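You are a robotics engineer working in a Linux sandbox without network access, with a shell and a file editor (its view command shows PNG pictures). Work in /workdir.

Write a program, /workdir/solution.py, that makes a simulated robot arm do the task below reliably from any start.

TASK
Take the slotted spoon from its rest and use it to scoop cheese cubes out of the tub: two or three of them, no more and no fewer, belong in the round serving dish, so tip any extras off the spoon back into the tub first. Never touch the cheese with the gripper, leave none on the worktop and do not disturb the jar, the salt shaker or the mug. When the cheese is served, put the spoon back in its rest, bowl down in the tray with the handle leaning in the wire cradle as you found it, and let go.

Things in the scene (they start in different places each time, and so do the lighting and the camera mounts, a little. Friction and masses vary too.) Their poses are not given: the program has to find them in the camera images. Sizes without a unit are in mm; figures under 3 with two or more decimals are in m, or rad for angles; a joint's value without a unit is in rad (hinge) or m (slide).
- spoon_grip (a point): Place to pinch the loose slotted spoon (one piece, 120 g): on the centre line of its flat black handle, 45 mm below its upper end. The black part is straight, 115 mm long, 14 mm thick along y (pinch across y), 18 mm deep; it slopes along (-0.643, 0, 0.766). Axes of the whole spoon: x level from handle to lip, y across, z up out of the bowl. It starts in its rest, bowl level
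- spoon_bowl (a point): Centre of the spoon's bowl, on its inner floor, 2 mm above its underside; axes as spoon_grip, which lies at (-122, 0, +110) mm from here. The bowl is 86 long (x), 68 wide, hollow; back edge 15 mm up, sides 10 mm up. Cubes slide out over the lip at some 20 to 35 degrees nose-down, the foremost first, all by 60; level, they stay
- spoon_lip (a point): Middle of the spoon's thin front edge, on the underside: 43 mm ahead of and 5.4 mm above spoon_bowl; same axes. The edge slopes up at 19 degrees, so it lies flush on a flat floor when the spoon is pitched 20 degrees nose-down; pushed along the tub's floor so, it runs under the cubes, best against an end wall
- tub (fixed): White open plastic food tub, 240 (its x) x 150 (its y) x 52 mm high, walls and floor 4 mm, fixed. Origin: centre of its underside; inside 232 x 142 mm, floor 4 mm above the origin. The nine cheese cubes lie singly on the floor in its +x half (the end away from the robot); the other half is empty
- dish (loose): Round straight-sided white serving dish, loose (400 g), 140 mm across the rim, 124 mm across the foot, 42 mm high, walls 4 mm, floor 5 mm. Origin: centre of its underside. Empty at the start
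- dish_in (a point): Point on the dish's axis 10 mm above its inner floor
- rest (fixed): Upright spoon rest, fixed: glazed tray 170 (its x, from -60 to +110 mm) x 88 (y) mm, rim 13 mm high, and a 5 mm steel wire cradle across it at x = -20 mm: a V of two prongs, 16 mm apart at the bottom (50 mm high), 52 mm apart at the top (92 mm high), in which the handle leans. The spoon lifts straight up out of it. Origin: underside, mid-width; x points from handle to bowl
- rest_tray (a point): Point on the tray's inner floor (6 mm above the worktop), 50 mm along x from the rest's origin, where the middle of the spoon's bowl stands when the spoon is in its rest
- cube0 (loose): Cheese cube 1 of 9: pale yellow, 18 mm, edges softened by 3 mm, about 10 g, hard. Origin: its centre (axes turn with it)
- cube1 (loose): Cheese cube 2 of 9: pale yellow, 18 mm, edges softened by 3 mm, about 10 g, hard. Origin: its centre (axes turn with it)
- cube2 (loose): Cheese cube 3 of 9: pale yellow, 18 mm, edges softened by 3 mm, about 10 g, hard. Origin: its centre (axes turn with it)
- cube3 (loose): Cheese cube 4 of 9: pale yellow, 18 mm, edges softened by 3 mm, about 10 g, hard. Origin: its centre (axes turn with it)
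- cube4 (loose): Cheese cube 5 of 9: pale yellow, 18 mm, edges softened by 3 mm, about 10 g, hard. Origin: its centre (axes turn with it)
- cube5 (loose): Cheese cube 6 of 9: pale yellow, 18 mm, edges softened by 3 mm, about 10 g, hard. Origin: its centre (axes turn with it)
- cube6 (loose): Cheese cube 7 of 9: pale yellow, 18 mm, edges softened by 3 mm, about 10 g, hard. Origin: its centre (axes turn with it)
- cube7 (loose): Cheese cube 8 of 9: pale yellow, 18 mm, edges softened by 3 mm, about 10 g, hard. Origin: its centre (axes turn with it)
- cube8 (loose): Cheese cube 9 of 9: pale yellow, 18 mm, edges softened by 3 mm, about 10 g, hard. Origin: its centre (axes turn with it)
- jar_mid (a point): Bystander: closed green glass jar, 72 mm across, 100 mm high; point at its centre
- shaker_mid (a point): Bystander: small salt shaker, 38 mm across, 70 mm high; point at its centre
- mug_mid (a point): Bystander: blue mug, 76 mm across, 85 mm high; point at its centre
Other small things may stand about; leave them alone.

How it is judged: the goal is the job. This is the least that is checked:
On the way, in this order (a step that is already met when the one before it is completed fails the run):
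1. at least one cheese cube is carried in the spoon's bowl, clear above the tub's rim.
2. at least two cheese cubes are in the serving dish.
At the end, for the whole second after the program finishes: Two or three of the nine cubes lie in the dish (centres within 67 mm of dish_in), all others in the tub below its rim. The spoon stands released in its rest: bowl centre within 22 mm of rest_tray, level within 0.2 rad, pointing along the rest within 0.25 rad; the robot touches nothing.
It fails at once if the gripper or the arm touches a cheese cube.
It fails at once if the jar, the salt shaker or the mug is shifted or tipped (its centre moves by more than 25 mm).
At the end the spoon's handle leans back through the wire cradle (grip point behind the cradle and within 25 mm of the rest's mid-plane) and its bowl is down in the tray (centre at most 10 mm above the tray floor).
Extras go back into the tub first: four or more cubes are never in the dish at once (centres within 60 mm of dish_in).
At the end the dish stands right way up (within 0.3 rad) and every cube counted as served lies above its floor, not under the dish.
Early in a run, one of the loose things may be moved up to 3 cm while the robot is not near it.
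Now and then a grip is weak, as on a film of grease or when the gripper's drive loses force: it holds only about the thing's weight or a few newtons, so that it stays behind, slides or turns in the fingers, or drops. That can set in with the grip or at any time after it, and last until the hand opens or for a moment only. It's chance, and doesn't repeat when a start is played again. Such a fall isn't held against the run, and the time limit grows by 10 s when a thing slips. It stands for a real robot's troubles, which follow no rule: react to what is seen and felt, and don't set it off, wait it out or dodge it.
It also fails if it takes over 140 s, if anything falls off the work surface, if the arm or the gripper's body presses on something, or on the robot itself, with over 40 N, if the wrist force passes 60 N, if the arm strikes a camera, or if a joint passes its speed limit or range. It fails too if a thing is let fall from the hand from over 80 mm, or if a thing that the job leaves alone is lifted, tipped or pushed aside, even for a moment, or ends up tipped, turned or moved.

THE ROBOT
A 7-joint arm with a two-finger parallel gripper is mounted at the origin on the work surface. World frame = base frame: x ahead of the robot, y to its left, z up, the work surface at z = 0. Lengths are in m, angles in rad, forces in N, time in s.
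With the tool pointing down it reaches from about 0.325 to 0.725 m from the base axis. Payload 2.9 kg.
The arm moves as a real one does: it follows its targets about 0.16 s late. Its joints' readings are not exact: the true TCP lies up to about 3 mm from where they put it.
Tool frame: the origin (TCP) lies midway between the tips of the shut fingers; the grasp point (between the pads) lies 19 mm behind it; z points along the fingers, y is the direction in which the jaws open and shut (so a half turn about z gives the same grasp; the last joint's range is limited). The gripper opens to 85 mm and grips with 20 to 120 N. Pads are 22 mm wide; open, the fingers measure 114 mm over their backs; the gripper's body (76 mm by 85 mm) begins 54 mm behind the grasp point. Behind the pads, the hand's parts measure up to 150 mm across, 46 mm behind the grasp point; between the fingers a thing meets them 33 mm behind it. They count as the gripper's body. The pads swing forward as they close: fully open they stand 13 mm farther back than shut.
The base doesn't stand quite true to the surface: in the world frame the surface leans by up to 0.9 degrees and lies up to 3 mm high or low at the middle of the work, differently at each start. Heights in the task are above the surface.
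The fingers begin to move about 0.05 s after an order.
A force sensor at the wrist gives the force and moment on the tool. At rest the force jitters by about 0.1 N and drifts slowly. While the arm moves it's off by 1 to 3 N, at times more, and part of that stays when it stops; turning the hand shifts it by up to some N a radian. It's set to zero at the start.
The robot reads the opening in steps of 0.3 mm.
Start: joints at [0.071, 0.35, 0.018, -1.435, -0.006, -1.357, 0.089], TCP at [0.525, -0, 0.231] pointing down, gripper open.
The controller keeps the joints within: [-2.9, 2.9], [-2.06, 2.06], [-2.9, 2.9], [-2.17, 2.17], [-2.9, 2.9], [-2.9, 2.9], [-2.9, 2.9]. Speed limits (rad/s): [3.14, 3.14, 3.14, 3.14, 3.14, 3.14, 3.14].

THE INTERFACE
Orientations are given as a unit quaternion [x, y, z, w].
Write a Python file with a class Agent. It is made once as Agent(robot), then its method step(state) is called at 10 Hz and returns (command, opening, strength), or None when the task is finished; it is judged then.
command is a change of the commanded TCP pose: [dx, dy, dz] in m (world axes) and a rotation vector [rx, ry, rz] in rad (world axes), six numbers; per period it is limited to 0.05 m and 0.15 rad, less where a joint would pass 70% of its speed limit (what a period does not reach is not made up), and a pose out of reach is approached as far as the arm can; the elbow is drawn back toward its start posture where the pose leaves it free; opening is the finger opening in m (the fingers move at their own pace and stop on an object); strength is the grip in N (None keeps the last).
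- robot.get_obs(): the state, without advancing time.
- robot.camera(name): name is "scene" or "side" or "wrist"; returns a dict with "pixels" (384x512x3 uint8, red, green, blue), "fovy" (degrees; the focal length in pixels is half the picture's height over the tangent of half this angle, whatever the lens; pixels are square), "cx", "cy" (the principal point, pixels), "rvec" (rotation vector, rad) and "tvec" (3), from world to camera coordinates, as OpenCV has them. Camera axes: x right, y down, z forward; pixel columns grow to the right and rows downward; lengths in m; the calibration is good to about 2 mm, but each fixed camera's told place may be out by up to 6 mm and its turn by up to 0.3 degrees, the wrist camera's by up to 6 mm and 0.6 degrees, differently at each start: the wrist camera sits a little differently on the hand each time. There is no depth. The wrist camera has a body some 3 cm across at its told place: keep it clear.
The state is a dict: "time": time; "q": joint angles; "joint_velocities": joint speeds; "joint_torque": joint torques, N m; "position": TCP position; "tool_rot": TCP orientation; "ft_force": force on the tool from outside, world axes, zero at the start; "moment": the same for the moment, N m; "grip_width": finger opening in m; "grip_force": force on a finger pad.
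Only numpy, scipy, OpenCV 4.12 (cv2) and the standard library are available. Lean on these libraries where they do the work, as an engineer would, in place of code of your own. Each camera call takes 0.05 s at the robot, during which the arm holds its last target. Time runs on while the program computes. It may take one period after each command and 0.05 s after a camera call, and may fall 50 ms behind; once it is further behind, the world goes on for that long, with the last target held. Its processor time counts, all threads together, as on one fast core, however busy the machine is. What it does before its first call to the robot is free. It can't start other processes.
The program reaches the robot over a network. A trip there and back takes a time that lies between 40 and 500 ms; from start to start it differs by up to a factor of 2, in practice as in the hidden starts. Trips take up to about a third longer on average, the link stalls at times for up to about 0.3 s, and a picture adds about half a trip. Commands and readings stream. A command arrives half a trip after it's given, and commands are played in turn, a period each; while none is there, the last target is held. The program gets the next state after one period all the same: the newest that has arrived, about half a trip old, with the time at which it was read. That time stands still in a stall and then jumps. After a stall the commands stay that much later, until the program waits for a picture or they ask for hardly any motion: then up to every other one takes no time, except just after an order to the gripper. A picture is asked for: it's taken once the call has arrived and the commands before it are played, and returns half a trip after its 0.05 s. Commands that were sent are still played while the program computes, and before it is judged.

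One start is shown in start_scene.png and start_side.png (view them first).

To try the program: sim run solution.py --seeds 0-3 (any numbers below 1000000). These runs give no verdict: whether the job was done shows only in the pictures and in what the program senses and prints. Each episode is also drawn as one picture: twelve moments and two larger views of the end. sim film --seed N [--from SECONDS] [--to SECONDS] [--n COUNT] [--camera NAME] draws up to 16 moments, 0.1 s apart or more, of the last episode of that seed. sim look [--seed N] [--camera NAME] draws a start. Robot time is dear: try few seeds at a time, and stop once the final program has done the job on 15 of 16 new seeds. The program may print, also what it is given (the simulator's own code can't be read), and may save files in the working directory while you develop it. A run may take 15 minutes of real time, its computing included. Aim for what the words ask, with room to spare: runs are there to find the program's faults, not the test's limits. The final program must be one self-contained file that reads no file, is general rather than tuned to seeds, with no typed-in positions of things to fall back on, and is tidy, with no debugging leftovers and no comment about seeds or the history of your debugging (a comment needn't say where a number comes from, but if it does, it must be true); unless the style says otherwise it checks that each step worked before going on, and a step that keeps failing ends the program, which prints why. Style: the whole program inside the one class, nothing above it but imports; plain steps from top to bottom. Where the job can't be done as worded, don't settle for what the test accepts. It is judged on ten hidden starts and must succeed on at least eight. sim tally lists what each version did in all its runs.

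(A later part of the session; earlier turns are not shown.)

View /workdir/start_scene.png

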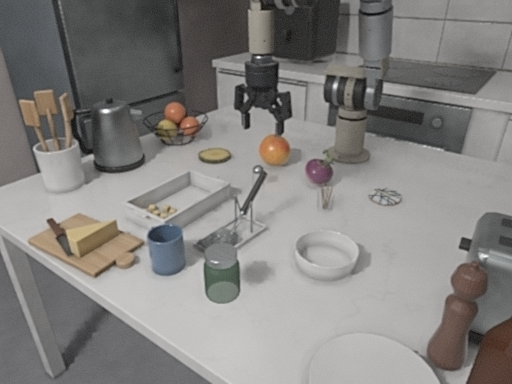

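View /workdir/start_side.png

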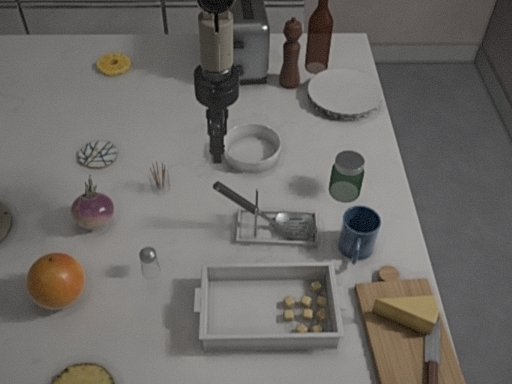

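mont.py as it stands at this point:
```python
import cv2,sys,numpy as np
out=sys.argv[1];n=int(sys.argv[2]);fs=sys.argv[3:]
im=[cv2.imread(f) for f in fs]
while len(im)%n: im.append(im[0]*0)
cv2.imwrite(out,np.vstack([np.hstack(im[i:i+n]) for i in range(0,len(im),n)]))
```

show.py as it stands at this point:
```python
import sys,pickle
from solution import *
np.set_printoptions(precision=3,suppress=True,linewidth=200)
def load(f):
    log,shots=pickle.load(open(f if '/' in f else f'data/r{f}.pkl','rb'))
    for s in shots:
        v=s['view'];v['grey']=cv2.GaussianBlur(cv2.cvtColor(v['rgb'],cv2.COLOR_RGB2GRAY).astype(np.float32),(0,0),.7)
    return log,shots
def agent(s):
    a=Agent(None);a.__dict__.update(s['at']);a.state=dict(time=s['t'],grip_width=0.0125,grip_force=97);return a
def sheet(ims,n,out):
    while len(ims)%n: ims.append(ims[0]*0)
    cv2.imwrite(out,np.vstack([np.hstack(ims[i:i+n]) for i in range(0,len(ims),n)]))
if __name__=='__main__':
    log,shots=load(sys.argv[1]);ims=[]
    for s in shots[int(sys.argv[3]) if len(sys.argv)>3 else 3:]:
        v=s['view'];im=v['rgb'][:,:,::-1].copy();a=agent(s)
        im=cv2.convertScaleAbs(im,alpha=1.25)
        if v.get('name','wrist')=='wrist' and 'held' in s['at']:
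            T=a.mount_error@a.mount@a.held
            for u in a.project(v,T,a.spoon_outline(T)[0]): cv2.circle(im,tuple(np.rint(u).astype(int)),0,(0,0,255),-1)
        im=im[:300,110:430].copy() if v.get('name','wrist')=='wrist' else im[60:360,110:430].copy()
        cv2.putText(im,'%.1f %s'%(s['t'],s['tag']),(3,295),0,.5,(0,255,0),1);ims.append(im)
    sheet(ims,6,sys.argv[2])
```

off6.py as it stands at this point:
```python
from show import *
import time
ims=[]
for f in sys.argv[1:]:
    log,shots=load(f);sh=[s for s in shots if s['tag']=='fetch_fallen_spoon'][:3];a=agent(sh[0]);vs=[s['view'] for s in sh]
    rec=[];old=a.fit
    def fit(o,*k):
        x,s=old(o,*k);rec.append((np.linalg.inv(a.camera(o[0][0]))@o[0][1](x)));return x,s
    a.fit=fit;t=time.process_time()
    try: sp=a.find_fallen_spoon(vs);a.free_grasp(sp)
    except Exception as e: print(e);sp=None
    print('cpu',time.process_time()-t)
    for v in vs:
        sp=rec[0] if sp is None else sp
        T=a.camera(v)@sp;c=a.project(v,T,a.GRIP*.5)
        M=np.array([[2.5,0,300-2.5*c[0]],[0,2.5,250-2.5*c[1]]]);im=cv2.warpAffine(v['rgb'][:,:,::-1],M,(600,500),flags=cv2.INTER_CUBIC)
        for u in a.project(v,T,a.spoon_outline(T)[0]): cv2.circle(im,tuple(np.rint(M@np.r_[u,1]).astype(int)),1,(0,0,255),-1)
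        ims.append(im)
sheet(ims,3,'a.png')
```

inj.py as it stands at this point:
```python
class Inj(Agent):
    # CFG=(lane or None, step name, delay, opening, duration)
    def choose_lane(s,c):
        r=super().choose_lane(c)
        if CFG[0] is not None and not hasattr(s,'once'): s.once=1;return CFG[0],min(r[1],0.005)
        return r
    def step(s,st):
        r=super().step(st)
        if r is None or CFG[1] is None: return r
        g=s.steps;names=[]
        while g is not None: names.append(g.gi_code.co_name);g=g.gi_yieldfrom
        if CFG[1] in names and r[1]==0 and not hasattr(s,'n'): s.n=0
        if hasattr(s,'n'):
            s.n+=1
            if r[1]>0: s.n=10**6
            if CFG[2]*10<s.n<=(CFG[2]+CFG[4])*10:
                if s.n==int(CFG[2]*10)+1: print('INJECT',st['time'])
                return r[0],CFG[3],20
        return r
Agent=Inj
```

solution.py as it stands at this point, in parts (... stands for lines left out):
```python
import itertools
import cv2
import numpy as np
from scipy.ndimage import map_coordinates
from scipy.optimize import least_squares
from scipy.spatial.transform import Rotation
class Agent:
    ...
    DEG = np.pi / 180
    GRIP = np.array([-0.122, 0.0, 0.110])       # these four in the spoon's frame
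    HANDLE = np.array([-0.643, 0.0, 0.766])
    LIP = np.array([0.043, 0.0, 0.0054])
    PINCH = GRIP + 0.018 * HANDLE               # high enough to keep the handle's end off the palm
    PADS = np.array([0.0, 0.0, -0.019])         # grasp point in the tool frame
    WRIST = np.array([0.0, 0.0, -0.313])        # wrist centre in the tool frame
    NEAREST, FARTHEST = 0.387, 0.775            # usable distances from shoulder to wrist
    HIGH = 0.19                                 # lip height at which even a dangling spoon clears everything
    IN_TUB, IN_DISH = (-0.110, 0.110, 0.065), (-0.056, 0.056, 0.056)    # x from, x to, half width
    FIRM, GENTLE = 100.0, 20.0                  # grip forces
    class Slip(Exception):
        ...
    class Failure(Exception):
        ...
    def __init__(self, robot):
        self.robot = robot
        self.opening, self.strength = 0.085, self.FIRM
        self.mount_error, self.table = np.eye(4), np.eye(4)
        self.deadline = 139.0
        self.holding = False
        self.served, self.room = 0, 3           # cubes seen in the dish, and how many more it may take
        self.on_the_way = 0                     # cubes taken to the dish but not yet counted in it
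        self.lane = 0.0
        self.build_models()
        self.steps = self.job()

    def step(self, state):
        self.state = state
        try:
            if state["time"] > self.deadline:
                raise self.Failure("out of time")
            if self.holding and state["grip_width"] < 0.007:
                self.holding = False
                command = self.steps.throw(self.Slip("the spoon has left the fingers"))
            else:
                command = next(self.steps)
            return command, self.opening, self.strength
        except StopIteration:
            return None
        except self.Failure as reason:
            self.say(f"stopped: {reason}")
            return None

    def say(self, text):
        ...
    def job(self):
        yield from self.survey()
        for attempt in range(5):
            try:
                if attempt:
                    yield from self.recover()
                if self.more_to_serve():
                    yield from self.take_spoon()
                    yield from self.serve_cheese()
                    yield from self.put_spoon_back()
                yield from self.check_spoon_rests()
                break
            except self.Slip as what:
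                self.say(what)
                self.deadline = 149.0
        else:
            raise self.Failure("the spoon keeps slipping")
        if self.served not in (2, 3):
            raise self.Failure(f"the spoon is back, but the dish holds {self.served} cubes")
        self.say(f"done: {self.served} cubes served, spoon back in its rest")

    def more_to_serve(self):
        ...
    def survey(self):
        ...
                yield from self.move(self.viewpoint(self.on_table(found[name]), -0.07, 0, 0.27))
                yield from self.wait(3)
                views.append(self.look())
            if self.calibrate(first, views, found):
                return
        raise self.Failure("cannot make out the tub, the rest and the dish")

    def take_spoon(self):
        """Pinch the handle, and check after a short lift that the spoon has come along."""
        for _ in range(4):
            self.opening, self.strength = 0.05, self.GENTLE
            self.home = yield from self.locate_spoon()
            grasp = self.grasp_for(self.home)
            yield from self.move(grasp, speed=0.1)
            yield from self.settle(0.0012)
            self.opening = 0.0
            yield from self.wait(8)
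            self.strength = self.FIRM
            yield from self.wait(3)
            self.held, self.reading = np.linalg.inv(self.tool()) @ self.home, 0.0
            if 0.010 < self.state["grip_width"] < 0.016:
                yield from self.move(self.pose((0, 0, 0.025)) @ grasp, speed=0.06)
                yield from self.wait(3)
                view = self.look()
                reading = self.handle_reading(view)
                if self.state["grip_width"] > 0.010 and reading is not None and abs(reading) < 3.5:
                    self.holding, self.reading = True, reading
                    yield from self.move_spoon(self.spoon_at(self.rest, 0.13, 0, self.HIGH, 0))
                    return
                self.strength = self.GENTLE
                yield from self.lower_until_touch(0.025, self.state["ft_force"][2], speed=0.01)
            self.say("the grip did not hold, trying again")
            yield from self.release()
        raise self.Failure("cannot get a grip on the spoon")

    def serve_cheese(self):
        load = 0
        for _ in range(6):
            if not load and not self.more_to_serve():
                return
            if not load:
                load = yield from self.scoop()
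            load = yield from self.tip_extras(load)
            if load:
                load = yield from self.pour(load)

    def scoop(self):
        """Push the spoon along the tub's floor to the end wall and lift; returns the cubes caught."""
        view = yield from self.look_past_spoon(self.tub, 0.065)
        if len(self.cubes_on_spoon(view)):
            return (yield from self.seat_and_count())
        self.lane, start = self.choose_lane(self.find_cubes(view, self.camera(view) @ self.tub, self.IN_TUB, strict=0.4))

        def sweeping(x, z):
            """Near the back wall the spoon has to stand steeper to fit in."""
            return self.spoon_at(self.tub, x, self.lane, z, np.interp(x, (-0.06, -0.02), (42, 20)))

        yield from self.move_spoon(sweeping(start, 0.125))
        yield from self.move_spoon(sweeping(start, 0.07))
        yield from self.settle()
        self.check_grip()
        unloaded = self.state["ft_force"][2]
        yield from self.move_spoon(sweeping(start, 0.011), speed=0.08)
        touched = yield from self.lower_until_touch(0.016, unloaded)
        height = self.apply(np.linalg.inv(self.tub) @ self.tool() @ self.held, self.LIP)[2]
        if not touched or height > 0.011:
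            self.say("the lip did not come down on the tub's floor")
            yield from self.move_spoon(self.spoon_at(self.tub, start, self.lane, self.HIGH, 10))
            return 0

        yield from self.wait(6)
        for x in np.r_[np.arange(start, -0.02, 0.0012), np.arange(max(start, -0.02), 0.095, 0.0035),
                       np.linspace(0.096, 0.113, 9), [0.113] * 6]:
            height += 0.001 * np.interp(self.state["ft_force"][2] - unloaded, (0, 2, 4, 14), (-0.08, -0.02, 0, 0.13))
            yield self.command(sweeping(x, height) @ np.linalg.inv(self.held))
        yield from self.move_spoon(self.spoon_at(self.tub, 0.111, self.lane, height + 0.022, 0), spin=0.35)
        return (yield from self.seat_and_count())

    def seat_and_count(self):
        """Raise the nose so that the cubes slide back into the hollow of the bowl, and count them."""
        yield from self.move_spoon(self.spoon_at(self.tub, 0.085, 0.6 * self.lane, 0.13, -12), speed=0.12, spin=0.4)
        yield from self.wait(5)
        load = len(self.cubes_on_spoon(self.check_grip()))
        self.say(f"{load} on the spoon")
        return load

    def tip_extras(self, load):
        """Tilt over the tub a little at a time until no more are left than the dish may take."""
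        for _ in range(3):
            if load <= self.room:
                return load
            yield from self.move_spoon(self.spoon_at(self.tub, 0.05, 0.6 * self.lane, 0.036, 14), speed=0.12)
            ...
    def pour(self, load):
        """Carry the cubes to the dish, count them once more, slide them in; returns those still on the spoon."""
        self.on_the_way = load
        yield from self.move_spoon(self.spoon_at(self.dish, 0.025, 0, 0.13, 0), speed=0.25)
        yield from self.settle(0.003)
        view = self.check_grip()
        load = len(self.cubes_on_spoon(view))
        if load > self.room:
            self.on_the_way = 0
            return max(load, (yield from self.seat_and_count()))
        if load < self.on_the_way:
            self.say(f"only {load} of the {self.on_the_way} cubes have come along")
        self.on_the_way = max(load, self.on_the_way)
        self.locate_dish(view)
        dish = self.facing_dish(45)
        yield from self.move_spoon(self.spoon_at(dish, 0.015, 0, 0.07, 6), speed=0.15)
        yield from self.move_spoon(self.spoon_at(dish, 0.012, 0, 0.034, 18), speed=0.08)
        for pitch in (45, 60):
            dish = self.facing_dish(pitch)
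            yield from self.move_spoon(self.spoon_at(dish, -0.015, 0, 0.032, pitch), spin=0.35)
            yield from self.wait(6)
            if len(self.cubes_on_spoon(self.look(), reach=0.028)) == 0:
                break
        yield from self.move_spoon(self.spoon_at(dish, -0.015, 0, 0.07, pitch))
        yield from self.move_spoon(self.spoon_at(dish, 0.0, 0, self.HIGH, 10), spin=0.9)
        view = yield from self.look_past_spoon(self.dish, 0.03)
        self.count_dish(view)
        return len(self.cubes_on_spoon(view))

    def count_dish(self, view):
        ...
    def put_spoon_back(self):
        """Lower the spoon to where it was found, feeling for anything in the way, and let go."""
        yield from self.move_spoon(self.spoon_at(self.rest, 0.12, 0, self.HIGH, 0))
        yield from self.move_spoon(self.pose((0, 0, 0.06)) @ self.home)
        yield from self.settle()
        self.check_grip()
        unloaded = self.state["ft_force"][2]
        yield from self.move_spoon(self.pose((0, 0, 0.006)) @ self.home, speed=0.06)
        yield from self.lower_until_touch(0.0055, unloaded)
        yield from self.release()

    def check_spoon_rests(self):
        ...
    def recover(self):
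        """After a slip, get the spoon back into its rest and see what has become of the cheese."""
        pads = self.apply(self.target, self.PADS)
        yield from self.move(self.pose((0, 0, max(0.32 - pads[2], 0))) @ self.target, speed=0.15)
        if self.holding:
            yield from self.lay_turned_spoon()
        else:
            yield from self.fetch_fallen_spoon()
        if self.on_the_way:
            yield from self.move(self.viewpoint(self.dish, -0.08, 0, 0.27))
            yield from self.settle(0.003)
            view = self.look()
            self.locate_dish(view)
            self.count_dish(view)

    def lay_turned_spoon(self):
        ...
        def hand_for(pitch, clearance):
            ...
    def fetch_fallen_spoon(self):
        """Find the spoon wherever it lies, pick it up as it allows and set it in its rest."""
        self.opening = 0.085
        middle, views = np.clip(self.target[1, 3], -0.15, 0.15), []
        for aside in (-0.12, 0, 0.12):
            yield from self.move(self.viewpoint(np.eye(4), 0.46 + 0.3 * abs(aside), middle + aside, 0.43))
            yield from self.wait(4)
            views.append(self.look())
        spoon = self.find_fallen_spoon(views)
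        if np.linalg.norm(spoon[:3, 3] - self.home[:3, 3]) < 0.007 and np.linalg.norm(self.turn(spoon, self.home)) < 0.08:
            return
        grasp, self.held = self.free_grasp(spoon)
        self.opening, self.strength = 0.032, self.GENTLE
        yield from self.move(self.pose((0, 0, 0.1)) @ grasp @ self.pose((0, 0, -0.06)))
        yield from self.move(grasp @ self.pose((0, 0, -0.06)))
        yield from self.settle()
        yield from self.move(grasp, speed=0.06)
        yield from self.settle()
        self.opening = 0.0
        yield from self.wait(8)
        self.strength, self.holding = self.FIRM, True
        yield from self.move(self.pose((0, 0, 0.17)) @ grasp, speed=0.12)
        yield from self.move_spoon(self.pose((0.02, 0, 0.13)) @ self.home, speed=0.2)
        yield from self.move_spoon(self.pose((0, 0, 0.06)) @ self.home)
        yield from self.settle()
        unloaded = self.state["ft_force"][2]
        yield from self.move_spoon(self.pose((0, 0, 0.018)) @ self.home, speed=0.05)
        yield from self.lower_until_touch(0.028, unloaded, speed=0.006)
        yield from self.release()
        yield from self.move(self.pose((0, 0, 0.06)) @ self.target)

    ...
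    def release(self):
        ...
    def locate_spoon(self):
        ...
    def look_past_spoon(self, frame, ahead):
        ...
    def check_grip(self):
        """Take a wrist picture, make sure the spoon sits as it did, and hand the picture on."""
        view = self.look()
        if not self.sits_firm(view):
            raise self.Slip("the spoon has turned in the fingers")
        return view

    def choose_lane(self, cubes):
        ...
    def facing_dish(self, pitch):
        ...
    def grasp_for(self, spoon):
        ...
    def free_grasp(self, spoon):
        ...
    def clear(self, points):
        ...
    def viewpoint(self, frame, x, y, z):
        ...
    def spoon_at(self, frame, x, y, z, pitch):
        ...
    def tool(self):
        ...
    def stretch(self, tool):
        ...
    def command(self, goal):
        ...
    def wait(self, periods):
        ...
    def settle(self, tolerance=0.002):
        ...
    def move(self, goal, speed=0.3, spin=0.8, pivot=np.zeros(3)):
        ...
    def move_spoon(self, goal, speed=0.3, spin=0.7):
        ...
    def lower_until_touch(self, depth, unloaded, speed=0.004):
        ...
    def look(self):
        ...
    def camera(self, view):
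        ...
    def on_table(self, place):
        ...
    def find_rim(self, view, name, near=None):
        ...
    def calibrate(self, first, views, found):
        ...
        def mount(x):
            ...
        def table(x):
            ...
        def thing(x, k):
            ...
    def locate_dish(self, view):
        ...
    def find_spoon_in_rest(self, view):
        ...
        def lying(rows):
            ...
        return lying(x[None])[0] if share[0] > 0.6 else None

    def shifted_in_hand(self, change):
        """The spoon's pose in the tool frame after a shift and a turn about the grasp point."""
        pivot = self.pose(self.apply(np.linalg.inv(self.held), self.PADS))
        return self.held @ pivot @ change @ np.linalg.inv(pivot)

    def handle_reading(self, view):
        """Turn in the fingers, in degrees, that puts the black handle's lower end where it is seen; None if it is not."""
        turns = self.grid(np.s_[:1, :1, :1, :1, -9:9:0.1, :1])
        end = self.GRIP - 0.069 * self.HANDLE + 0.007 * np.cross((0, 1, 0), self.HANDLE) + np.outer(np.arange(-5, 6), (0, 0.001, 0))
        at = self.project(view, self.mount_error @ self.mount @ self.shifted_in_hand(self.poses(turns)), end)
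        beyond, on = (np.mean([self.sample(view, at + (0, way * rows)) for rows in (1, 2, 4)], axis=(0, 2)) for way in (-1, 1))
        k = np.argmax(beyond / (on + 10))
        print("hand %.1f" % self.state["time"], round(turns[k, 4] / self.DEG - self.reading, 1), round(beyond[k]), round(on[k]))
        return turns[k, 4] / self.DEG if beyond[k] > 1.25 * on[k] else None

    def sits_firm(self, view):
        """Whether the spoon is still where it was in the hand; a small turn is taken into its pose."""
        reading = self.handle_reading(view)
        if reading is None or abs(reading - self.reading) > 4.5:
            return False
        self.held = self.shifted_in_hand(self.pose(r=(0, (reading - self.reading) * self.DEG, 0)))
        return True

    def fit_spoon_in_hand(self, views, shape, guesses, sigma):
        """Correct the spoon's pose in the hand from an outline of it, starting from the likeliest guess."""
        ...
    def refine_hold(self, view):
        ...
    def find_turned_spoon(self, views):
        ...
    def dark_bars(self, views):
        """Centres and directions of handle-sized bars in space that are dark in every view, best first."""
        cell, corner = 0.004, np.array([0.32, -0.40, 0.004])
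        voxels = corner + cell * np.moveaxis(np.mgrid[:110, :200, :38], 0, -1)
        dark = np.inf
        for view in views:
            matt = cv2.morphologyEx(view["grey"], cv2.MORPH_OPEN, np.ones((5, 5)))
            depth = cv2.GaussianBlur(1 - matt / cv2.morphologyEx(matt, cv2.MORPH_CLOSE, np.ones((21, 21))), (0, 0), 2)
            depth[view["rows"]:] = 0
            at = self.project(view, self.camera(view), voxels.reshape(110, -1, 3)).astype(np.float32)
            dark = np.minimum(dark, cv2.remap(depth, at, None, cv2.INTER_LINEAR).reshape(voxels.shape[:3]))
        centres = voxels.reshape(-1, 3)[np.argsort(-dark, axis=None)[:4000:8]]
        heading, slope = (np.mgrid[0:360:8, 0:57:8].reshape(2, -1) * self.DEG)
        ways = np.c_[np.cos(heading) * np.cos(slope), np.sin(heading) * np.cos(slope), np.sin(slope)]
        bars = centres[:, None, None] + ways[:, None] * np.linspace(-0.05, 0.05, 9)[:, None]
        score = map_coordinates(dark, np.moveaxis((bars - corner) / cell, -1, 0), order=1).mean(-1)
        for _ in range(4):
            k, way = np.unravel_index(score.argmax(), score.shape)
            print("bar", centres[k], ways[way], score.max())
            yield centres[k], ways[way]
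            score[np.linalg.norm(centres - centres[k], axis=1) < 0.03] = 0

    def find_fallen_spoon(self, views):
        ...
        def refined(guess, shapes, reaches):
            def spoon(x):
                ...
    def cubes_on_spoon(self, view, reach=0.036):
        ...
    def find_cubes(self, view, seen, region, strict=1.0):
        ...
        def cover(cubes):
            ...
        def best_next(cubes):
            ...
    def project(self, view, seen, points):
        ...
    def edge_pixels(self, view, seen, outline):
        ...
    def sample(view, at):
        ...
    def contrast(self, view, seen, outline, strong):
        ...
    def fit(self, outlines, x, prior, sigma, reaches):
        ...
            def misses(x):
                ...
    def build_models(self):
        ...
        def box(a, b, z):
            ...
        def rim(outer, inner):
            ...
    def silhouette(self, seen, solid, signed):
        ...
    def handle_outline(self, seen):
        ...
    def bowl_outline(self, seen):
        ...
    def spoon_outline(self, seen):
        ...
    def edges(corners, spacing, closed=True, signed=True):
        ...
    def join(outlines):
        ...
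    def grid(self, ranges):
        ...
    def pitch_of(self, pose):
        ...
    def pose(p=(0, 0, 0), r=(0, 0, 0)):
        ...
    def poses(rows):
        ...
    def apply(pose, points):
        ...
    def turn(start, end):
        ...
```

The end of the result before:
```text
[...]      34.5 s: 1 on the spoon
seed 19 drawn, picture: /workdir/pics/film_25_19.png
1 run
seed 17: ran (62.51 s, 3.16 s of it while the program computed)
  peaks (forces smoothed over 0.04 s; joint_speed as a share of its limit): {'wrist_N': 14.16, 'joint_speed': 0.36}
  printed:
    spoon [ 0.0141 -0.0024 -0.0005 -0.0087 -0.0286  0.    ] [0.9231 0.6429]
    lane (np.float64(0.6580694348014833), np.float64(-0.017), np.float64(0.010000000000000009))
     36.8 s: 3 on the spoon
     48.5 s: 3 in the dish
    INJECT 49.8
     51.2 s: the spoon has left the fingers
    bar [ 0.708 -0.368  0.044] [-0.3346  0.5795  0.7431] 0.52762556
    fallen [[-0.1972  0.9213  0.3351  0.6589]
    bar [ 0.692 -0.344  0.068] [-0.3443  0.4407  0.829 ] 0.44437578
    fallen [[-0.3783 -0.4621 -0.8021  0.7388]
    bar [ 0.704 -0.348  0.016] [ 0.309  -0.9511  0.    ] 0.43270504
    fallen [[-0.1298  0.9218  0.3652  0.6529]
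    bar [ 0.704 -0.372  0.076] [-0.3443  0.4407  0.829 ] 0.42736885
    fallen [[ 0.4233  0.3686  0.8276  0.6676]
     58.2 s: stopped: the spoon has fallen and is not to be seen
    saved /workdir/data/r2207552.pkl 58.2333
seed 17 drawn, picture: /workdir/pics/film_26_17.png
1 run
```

```bash
cd /workdir; sim film --seed 19 --from 29.5 --to 37 --n 12 --camera wrist | tee o; cp $(awk '{print $2}' o) a.png; sim film --seed 19 --from 29.5 --to 37 --n 12 --camera side | tee o; cp $(awk '{print $2}' o) b.png; python3 mont.py a.png 1 a.png b.png
```

View /workdir/a.png

View /workdir/pics/film_26_17.png

```text
picture: /workdir/pics/part_2_19.png
picture: /workdir/pics/part_3_19.png
```

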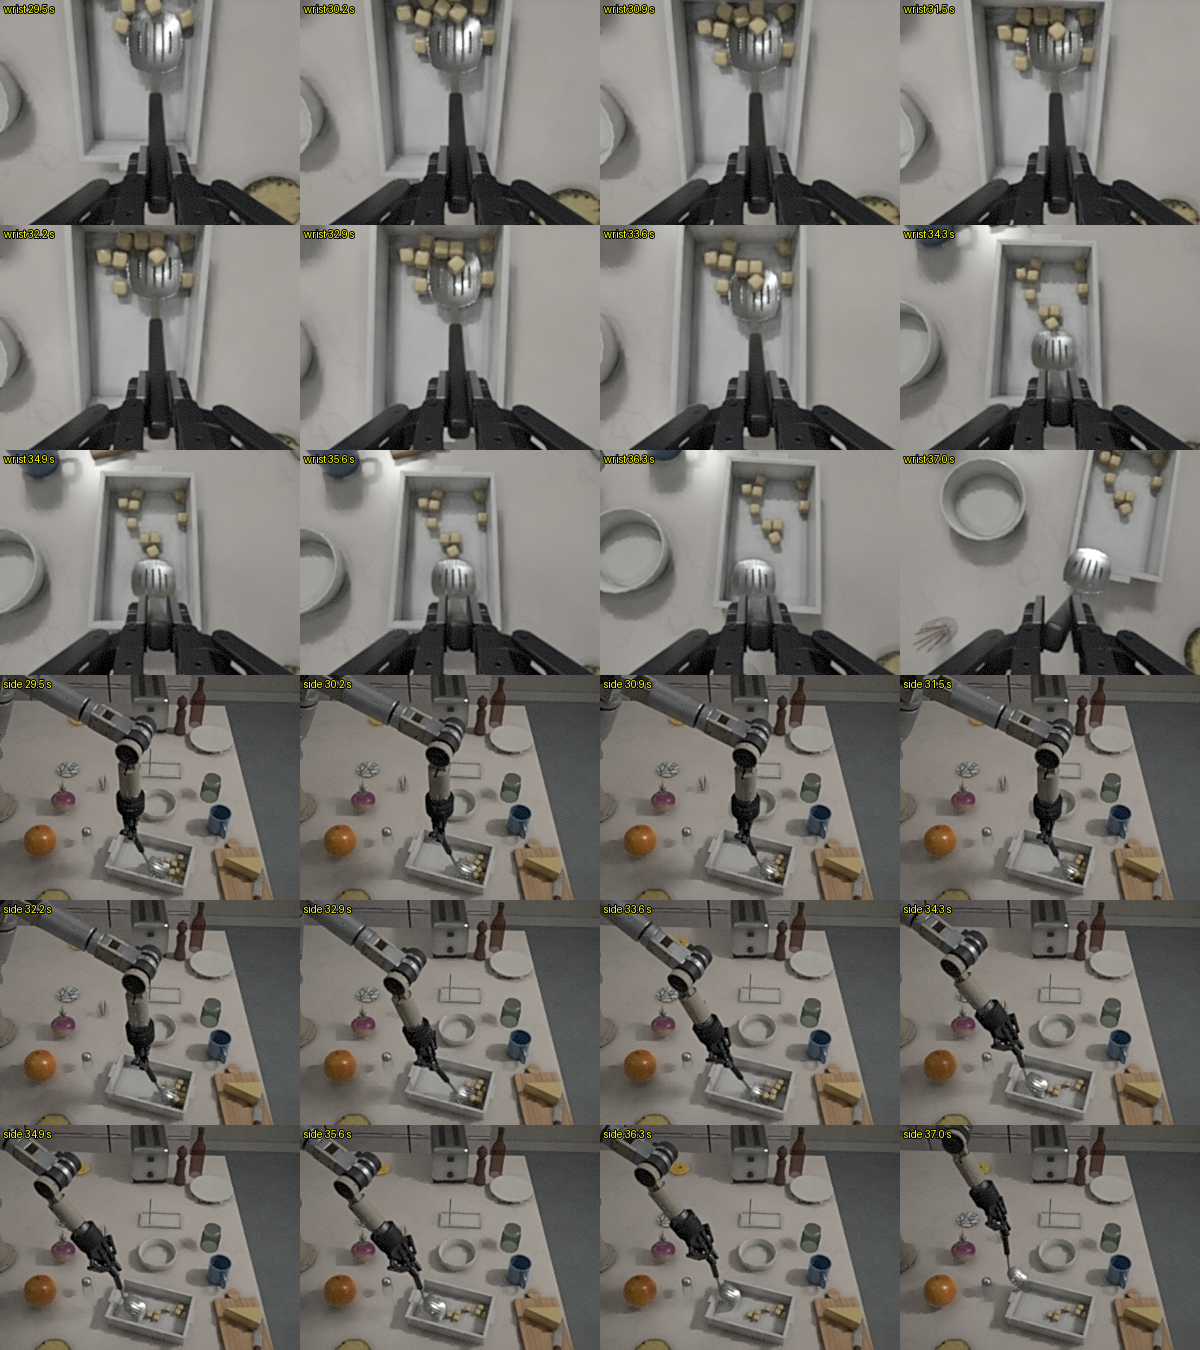

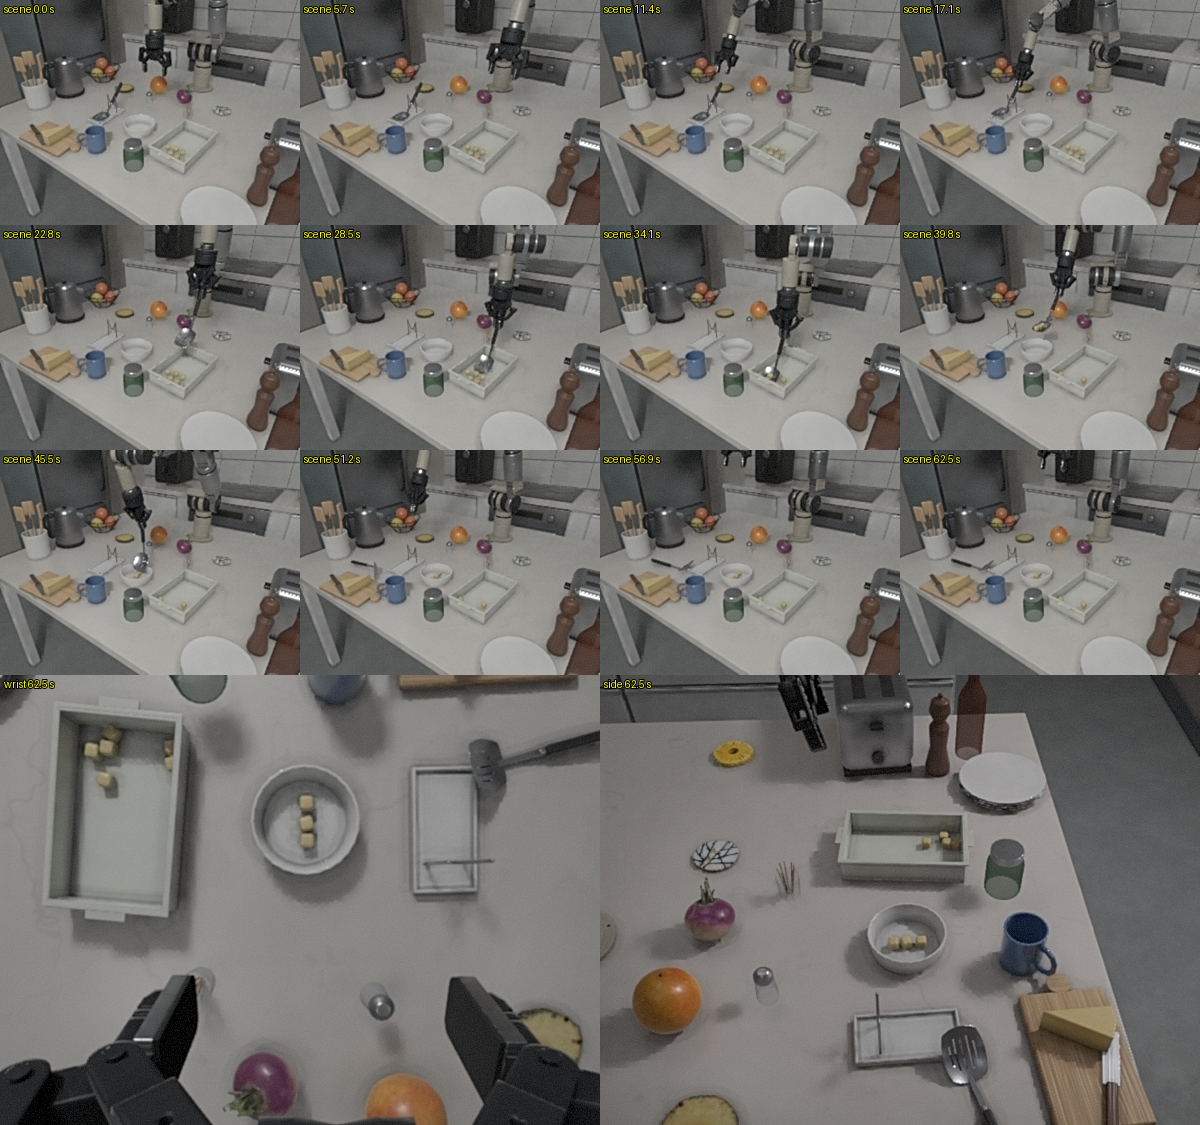

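```bash
cd /workdir; python3 - <<'E'
s=open('solution.py').read()
def sub(a,b,new):
    global s
    i=s.index(a);j=s.index(b,i);s=s[:i]+new+s[j:]
def rep(a,b):
    global s
    assert s.count(a)==1,(a,s.count(a));s=s.replace(a,b)
sub("    def handle_reading(","    def sits_firm(",'''    def handle_reading(self, view):
        """Turn in the fingers, in degrees, that puts the black handle's lower end where it is seen, or None."""
        turns = self.grid(np.s_[:1, :1, :1, :1, -9:9:0.1, :1])
        seen = self.mount_error @ self.mount @ self.shifted_in_hand(self.poses(turns))
        end = self.GRIP - 0.069 * self.HANDLE + 0.007 * np.cross((0, 1, 0), self.HANDLE)
        at = self.project(view, seen, end + np.outer(np.arange(-5, 6), (0, 0.001, 0)))
        beyond, on = (np.mean([self.sample(view, at + (0, way * rows)) for rows in (1, 2, 4)], axis=(0, 2)) for way in (-1, 1))
        k = np.argmax(beyond / (on + 10))
        outline = self.handle_outline(seen[k])
        lower_part = (outline[0] - self.GRIP) @ self.HANDLE < -0.035
        sides = self.contrast(view, seen[k], [column[lower_part] for column in outline], 15)
        print("hand %.1f" % self.state["time"], round(turns[k, 4] / self.DEG - self.reading, 1), round(beyond[k]), round(on[k]), round(sides, 2))
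        return turns[k, 4] / self.DEG if beyond[k] > 1.25 * on[k] and sides > 0.65 else None

''')
sub("""            if self.holding and state""","""            else:
                command = next""","""            if self.grip != "none" and state["grip_width"] < 0.007:
                self.grip = "none"
                command = self.steps.throw(self.Slip("the spoon has left the fingers"))
            elif self.grip == "firm" and state["grip_force"] < 10:
                self.grip = "unsure"
                command = self.steps.throw(self.Slip("the grip has lost its force"))
""")
rep("""        self.deadline = 139.0
        self.holding = False
""","""        self.deadline = 139.0
        self.grip = "none"                      # on the spoon: "none", "firm" or "unsure"
""")
rep("self.holding, self.reading = True, reading",'self.grip, self.reading = "firm", reading')
rep("        if self.holding:\n",'        if self.grip == "unsure":\n')
rep("self.strength, self.holding = self.FIRM, True",'self.strength, self.grip = self.FIRM, "unsure"')
rep("        self.holding = False\n",'        self.grip = "none"\n')
rep("""            raise self.Slip("the spoon has turned""","""            self.grip = "unsure"
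            raise self.Slip("the spoon has turned""")
rep("""        yield from self.move_spoon(self.spoon_at(self.dish, 0.025, 0, 0.13, 0), speed=0.25)""","""        yield from self.move_spoon(self.spoon_at(self.tub, 0.075, 0.6 * self.lane, 0.155, -2))
        yield from self.move_spoon(self.spoon_at(self.dish, 0.03, 0, 0.155, 0), speed=0.25)""")
rep("""self.spoon_at(self.rest, 0.12, 0, self.HIGH, 0))
""","""self.spoon_at(self.rest, 0.12, 0, self.HIGH, 0))
        self.check_grip()
""")
rep("-0.15, 0.15), []\n        for aside in (-0.12, 0, 0.12):","-0.2, 0.2), []\n        for aside in (-0.1, 0, 0.1):")
rep("np.array([0.32, -0.40, 0.004])","np.array([0.32, -0.44, 0.004])");rep("np.mgrid[:110, :200, :38]","np.mgrid[:110, :220, :38]")
open('solution.py','w').write(s)
E
cat > off7.py <<'E'
from show import *
import glob,io,contextlib
ok=[];neg=[]
for f in sorted(glob.glob('data/r2[12]*.pkl'))[2:]:
    log,shots=load(f)
    for k,s in enumerate(shots):
        if s['tag'] in('check_grip','take_spoon','tip_extras','pour'):
            a=agent(s);a.reading=0;b=io.StringIO()
            with contextlib.redirect_stdout(b): r=a.handle_reading(s['view'])
            w=b.getvalue().split();ok.append((float(w[-1]),f[-11:],s['tag'],w[1:]))
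            if s['tag']=='check_grip':
              for turn in (-8,-12,-18,-25,8,15):
                a=agent(s);a.reading=0;a.held=a.shifted_in_hand(a.pose(r=(0,turn/57.3,0)))
                with contextlib.redirect_stdout(b): r=a.handle_reading(s['view'])
                if r is not None and abs(r)<4.5: neg.append((f,s['t'],turn,r))
ok.sort();print(len(ok));[print(o) for o in ok[:14]];print(neg)
E
python3 off7.py
```

```text
161
(0.06, '2197013.pkl', 'check_grip', ['22.4', '2.8', '158', '146', '0.06'])
(0.11, '2198545.pkl', 'check_grip', ['19.1', '-9.0', '109', '94', '0.11'])
(0.7, '2205909.pkl', 'take_spoon', ['15.3', '8.9', '89', '70', '0.7'])
(0.86, '2190562.pkl', 'take_spoon', ['14.5', '-0.6', '96', '59', '0.86'])
(0.91, '2194095.pkl', 'check_grip', ['37.4', '-1.0', '121', '77', '0.91'])
(0.92, '2190476.pkl', 'check_grip', ['33.7', '-0.8', '114', '71', '0.92'])
(0.92, '2197013.pkl', 'check_grip', ['19.4', '-1.4', '110', '71', '0.92'])
(0.93, '2202007.pkl', 'check_grip', ['15.8', '8.9', '128', '92', '0.93'])
(0.94, '2190476.pkl', 'take_spoon', ['13.5', '-1.2', '116', '77', '0.94'])
(0.94, '2193090.pkl', 'take_spoon', ['14.0', '-1.6', '94', '57', '0.94'])
(0.94, '2193139.pkl', 'take_spoon', ['13.8', '-0.9', '114', '75', '0.94'])
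(0.94, '2194095.pkl', 'take_spoon', ['14.5', '1.5', '118', '79', '0.94'])
(0.94, '2198545.pkl', 'check_grip', ['64.5', '-0.2', '100', '62', '0.94'])
(0.95, '2190515.pkl', 'check_grip', ['46.4', '0.1', '127', '70', '0.95'])
[('data/r2202007.pkl', 15.825, 8, np.float64(1.4000000000000004))]
```

```bash
cd /workdir; sed -i 's/beyond\[k\] > 1.25 \* on\[k\]/beyond[k] > 1.15 * on[k]/' solution.py; sed -i "s/^        r=super().step(st)$/        if len(CFG)>5: st=dict(st,grip_force=100.)\n        r=super().step(st)/" inj.py
. ./mk.sh; F='^ +(tub|rest|cal|hand|dish|cubes|\[)'
mk "(None,'scoop',11,0.01393,99,1)"; sim run dev.py --seeds 19 | grep -v -E "$F" | cut -c1-200
mk "(None,'pour',7,0.01393,0.5)"; sim run dev.py --seeds 20 | grep -v -E "$F" | cut -c1-200
mk "(None,'seat_and_count',1.0,0.0145,0.7,1)"; sim run dev.py --seeds 21 | grep -v -E "$F" | cut -c1-200
```

```text
seed 19: ran (116.62 s, 2.45 s of it while the program computed)
  peaks (forces smoothed over 0.04 s; joint_speed as a share of its limit): {'wrist_N': 11.94, 'joint_speed': 0.38}
  printed:
    spoon [ 0.0137 -0.0012 -0.0003 -0.0075 -0.0111 -0.0066] [0.9444 0.6607]
     19.6 s: the grip did not hold, trying again
    spoon [ 0.0149 -0.0012 -0.0004 -0.0097 -0.0099 -0.0017] [0.9464 0.7321]
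       refit [ 0.1  0.2  0.   0.  -0.1 -0.1] [0.6364]
    lane (np.float64(0.6430275752597111), np.float64(-0.019), np.float64(0.010000000000000009))
    INJECT 41.7
     46.1 s: the spoon has turned in the fingers
       refit [-0.2 -1.5 -1.9 -0.1 40.9 -0. ] [0.8036 0.8214]
    spoon [ 0.014   0.0015 -0.0005 -0.0071 -0.0092  0.0321] [0.9643 0.6429]
       refit [ 0.1  0.4 -0.   0.   0.1 -0. ] [0.6477]
    lane (np.float64(0.9787666612057278), np.float64(-0.020999999999999998), np.float64(-0.01999999999999999))
     91.5 s: 2 on the spoon
       refit [ 0.1  0.  -0.   0.1  0.   0. ] [0.75]
    103.5 s: 2 in the dish
    spoon [ 0.0144  0.0019 -0.0004 -0.0032 -0.0101  0.0316] [0.9259 0.5714]
    114.1 s: done: 2 cubes served, spoon back in its rest
    saved /workdir/data/r2210374.pkl 114.0583
seed 19 drawn, picture: /workdir/pics/film_27_19.png
1 run
seed 20: ran (61.58 s, 1.61 s of it while the program computed)
  peaks (forces smoothed over 0.04 s; joint_speed as a share of its limit): {'wrist_N': 14.4, 'joint_speed': 0.32}
  printed:
    spoon [ 0.0149 -0.002  -0.0005 -0.0094 -0.0129 -0.0026] [0.963  0.6786]
       refit [-0.1  0.2  0.  -0.1  0.9 -0.1] [0.6591]
    lane (np.float64(0.8426915577830145), np.float64(0.023), np.float64(0.010000000000000009))
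     33.6 s: 2 on the spoon
    INJECT 42.2083
     42.7 s: the grip has lost its force
       refit [ 0.3 -0.  -1.4 -0.1 -0.8  0.1] [0.7143 0.6786]
     57.0 s: 2 in the dish
    spoon [ 0.015  -0.0025 -0.0005 -0.012  -0.0137 -0.0037] [0.963  0.6786]
     59.3 s: done: 2 cubes served, spoon back in its rest
    saved /workdir/data/r2211502.pkl 59.3167
seed 20 drawn, picture: /workdir/pics/film_28_20.png
1 run
seed 21: ran (45.82 s, 3.38 s of it while the program computed)
  peaks (forces smoothed over 0.04 s; joint_speed as a share of its limit): {'wrist_N': 8.18, 'joint_speed': 0.36}
  printed:
    spoon [ 0.0157 -0.0018 -0.0005 -0.0111  0.0043 -0.0021] [0.8929 0.6429]
       refit [-0.   0.1 -0.  -0.   0.2  0. ] [0.6404]
    lane (np.float64(0.8763442046864447), np.float64(0.023), np.float64(0.010000000000000009))
    INJECT 32.9083
     33.8 s: the spoon has turned in the fingers
     34.7 s: the spoon has left the fingers
    bar [0.532 0.044 0.036] [-0.8295  0.1763  0.5299] 0.4392668
    fallen [[ 0.1138  0.0152 -0.9934  0.6394]
    bar [ 0.672 -0.056  0.052] [-0.3443  0.4407  0.829 ] 0.43183735
    fallen [[ 0.4566 -0.8848 -0.0929  0.7362]
    bar [ 0.7   -0.072  0.052] [-0.4022  0.3884  0.829 ] 0.3701007
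    fallen [[-0.0655  0.8725  0.4841  0.6412]
    bar [0.508 0.052 0.056] [-0.7493  0.1593  0.6428] 0.36154586
    fallen [[ 0.4096 -0.7061 -0.5776  0.6169]
     41.3 s: stopped: the spoon has fallen and is not to be seen
    saved /workdir/data/r2212328.pkl 41.2917
seed 21 drawn, picture: /workdir/pics/film_29_21.png
1 run
```

```bash
cd /workdir; python3 off6.py 2212328 | grep -E "bar|cpu|spoon|array"; python3 - <<'E'
from show import *
log,shots=load('2210374');ims=[]
for s in shots:
    if s['tag']=='take_spoon':
        a=agent(s);a.reading=0;a.handle_reading(s['view']);ims.append(s['view']['rgb'][:,:,::-1])
print([(round(s['time'],1),round(s['grip_width'],4),round(s['grip_force'],1),s['moment'][1].round(2)) for s in log if 13<s['time']<19][::3])
sheet(ims,2,'b.png')
E
```

View /workdir/a.png

View /workdir/b.png

```text
bar [0.532 0.044 0.036] [-0.83   0.176  0.53 ] 0.4392668
 [ 0.     0.     0.     1.   ]] [0.47 0.47] [array([0.49, 0.4 ]), array([0.53, 0.36]), array([0.47, 0.47]), array([0.35, 0.35]), array([0.35, 0.14]), array([0.37, 0.16]), array([0.4 , 0.21]), array([0.38, 0.27])]
bar [ 0.672 -0.056  0.052] [-0.344  0.441  0.829] 0.43183735
 [ 0.     0.     0.     1.   ]] [0.506 0.399] [array([0.49, 0.39]), array([0.51, 0.4 ]), array([0.46, 0.25]), array([0.51, 0.21]), array([0.52, 0.32]), array([0.52, 0.3 ]), array([0.46, 0.33]), array([0.43, 0.27])]
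bar [ 0.7   -0.072  0.052] [-0.402  0.388  0.829] 0.3701007
 [ 0.     0.     0.     1.   ]] [0.345 0.363] [array([0.37, 0.28]), array([0.35, 0.33]), array([0.36, 0.22]), array([0.34, 0.2 ]), array([0.35, 0.36]), array([0.38, 0.32]), array([0.39, 0.26]), array([0.37, 0.34])]
bar [0.508 0.052 0.056] [-0.749  0.159  0.643] 0.36154586
 [ 0.     0.     0.     1.   ]] [0.452 0.369] [array([0.43, 0.35]), array([0.45, 0.37]), array([0.47, 0.23]), array([0.5 , 0.23]), array([0.4 , 0.17]), array([0.46, 0.21]), array([0.45, 0.16]), array([0.45, 0.23])]
the spoon has fallen and is not to be seen
cpu 2.416570065
hand 15.3 8.9 101 63 0.95
hand 27.5 -0.4 95 56 0.99
hand 71.9 -0.5 91 55 0.97
[(13.0, 0.0499, 100.0, np.float64(0.31)), (13.3, 0.0499, 100.0, np.float64(0.31)), (13.6, 0.0499, 100.0, np.float64(0.31)), (13.9, 0.0499, 100.0, np.float64(0.31)), (14.2, 0.0166, 100.0, np.float64(0.31)), (14.5, 0.0137, 100.0, np.float64(0.31)), (14.8, 0.0128, 100.0, np.float64(0.28)), (15.1, 0.0137, 100.0, np.float64(0.36)), (15.3, 0.0137, 100.0, np.float64(0.37)), (16.6, 0.0137, 100.0, np.float64(0.3)), (16.9, 0.0137, 100.0, np.float64(0.29)), (17.2, 0.0137, 100.0, np.float64(0.18)), (17.5, 0.0137, 100.0, np.float64(0.33)), (17.8, 0.0137, 100.0, np.float64(0.33)), (18.0, 0.0137, 100.0, np.float64(0.32)), (18.3, 0.0137, 100.0, np.float64(0.32)), (18.7, 0.0137, 100.0, np.float64(0.32)), (19.0, 0.0137, 100.0, np.float64(0.31))]
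```

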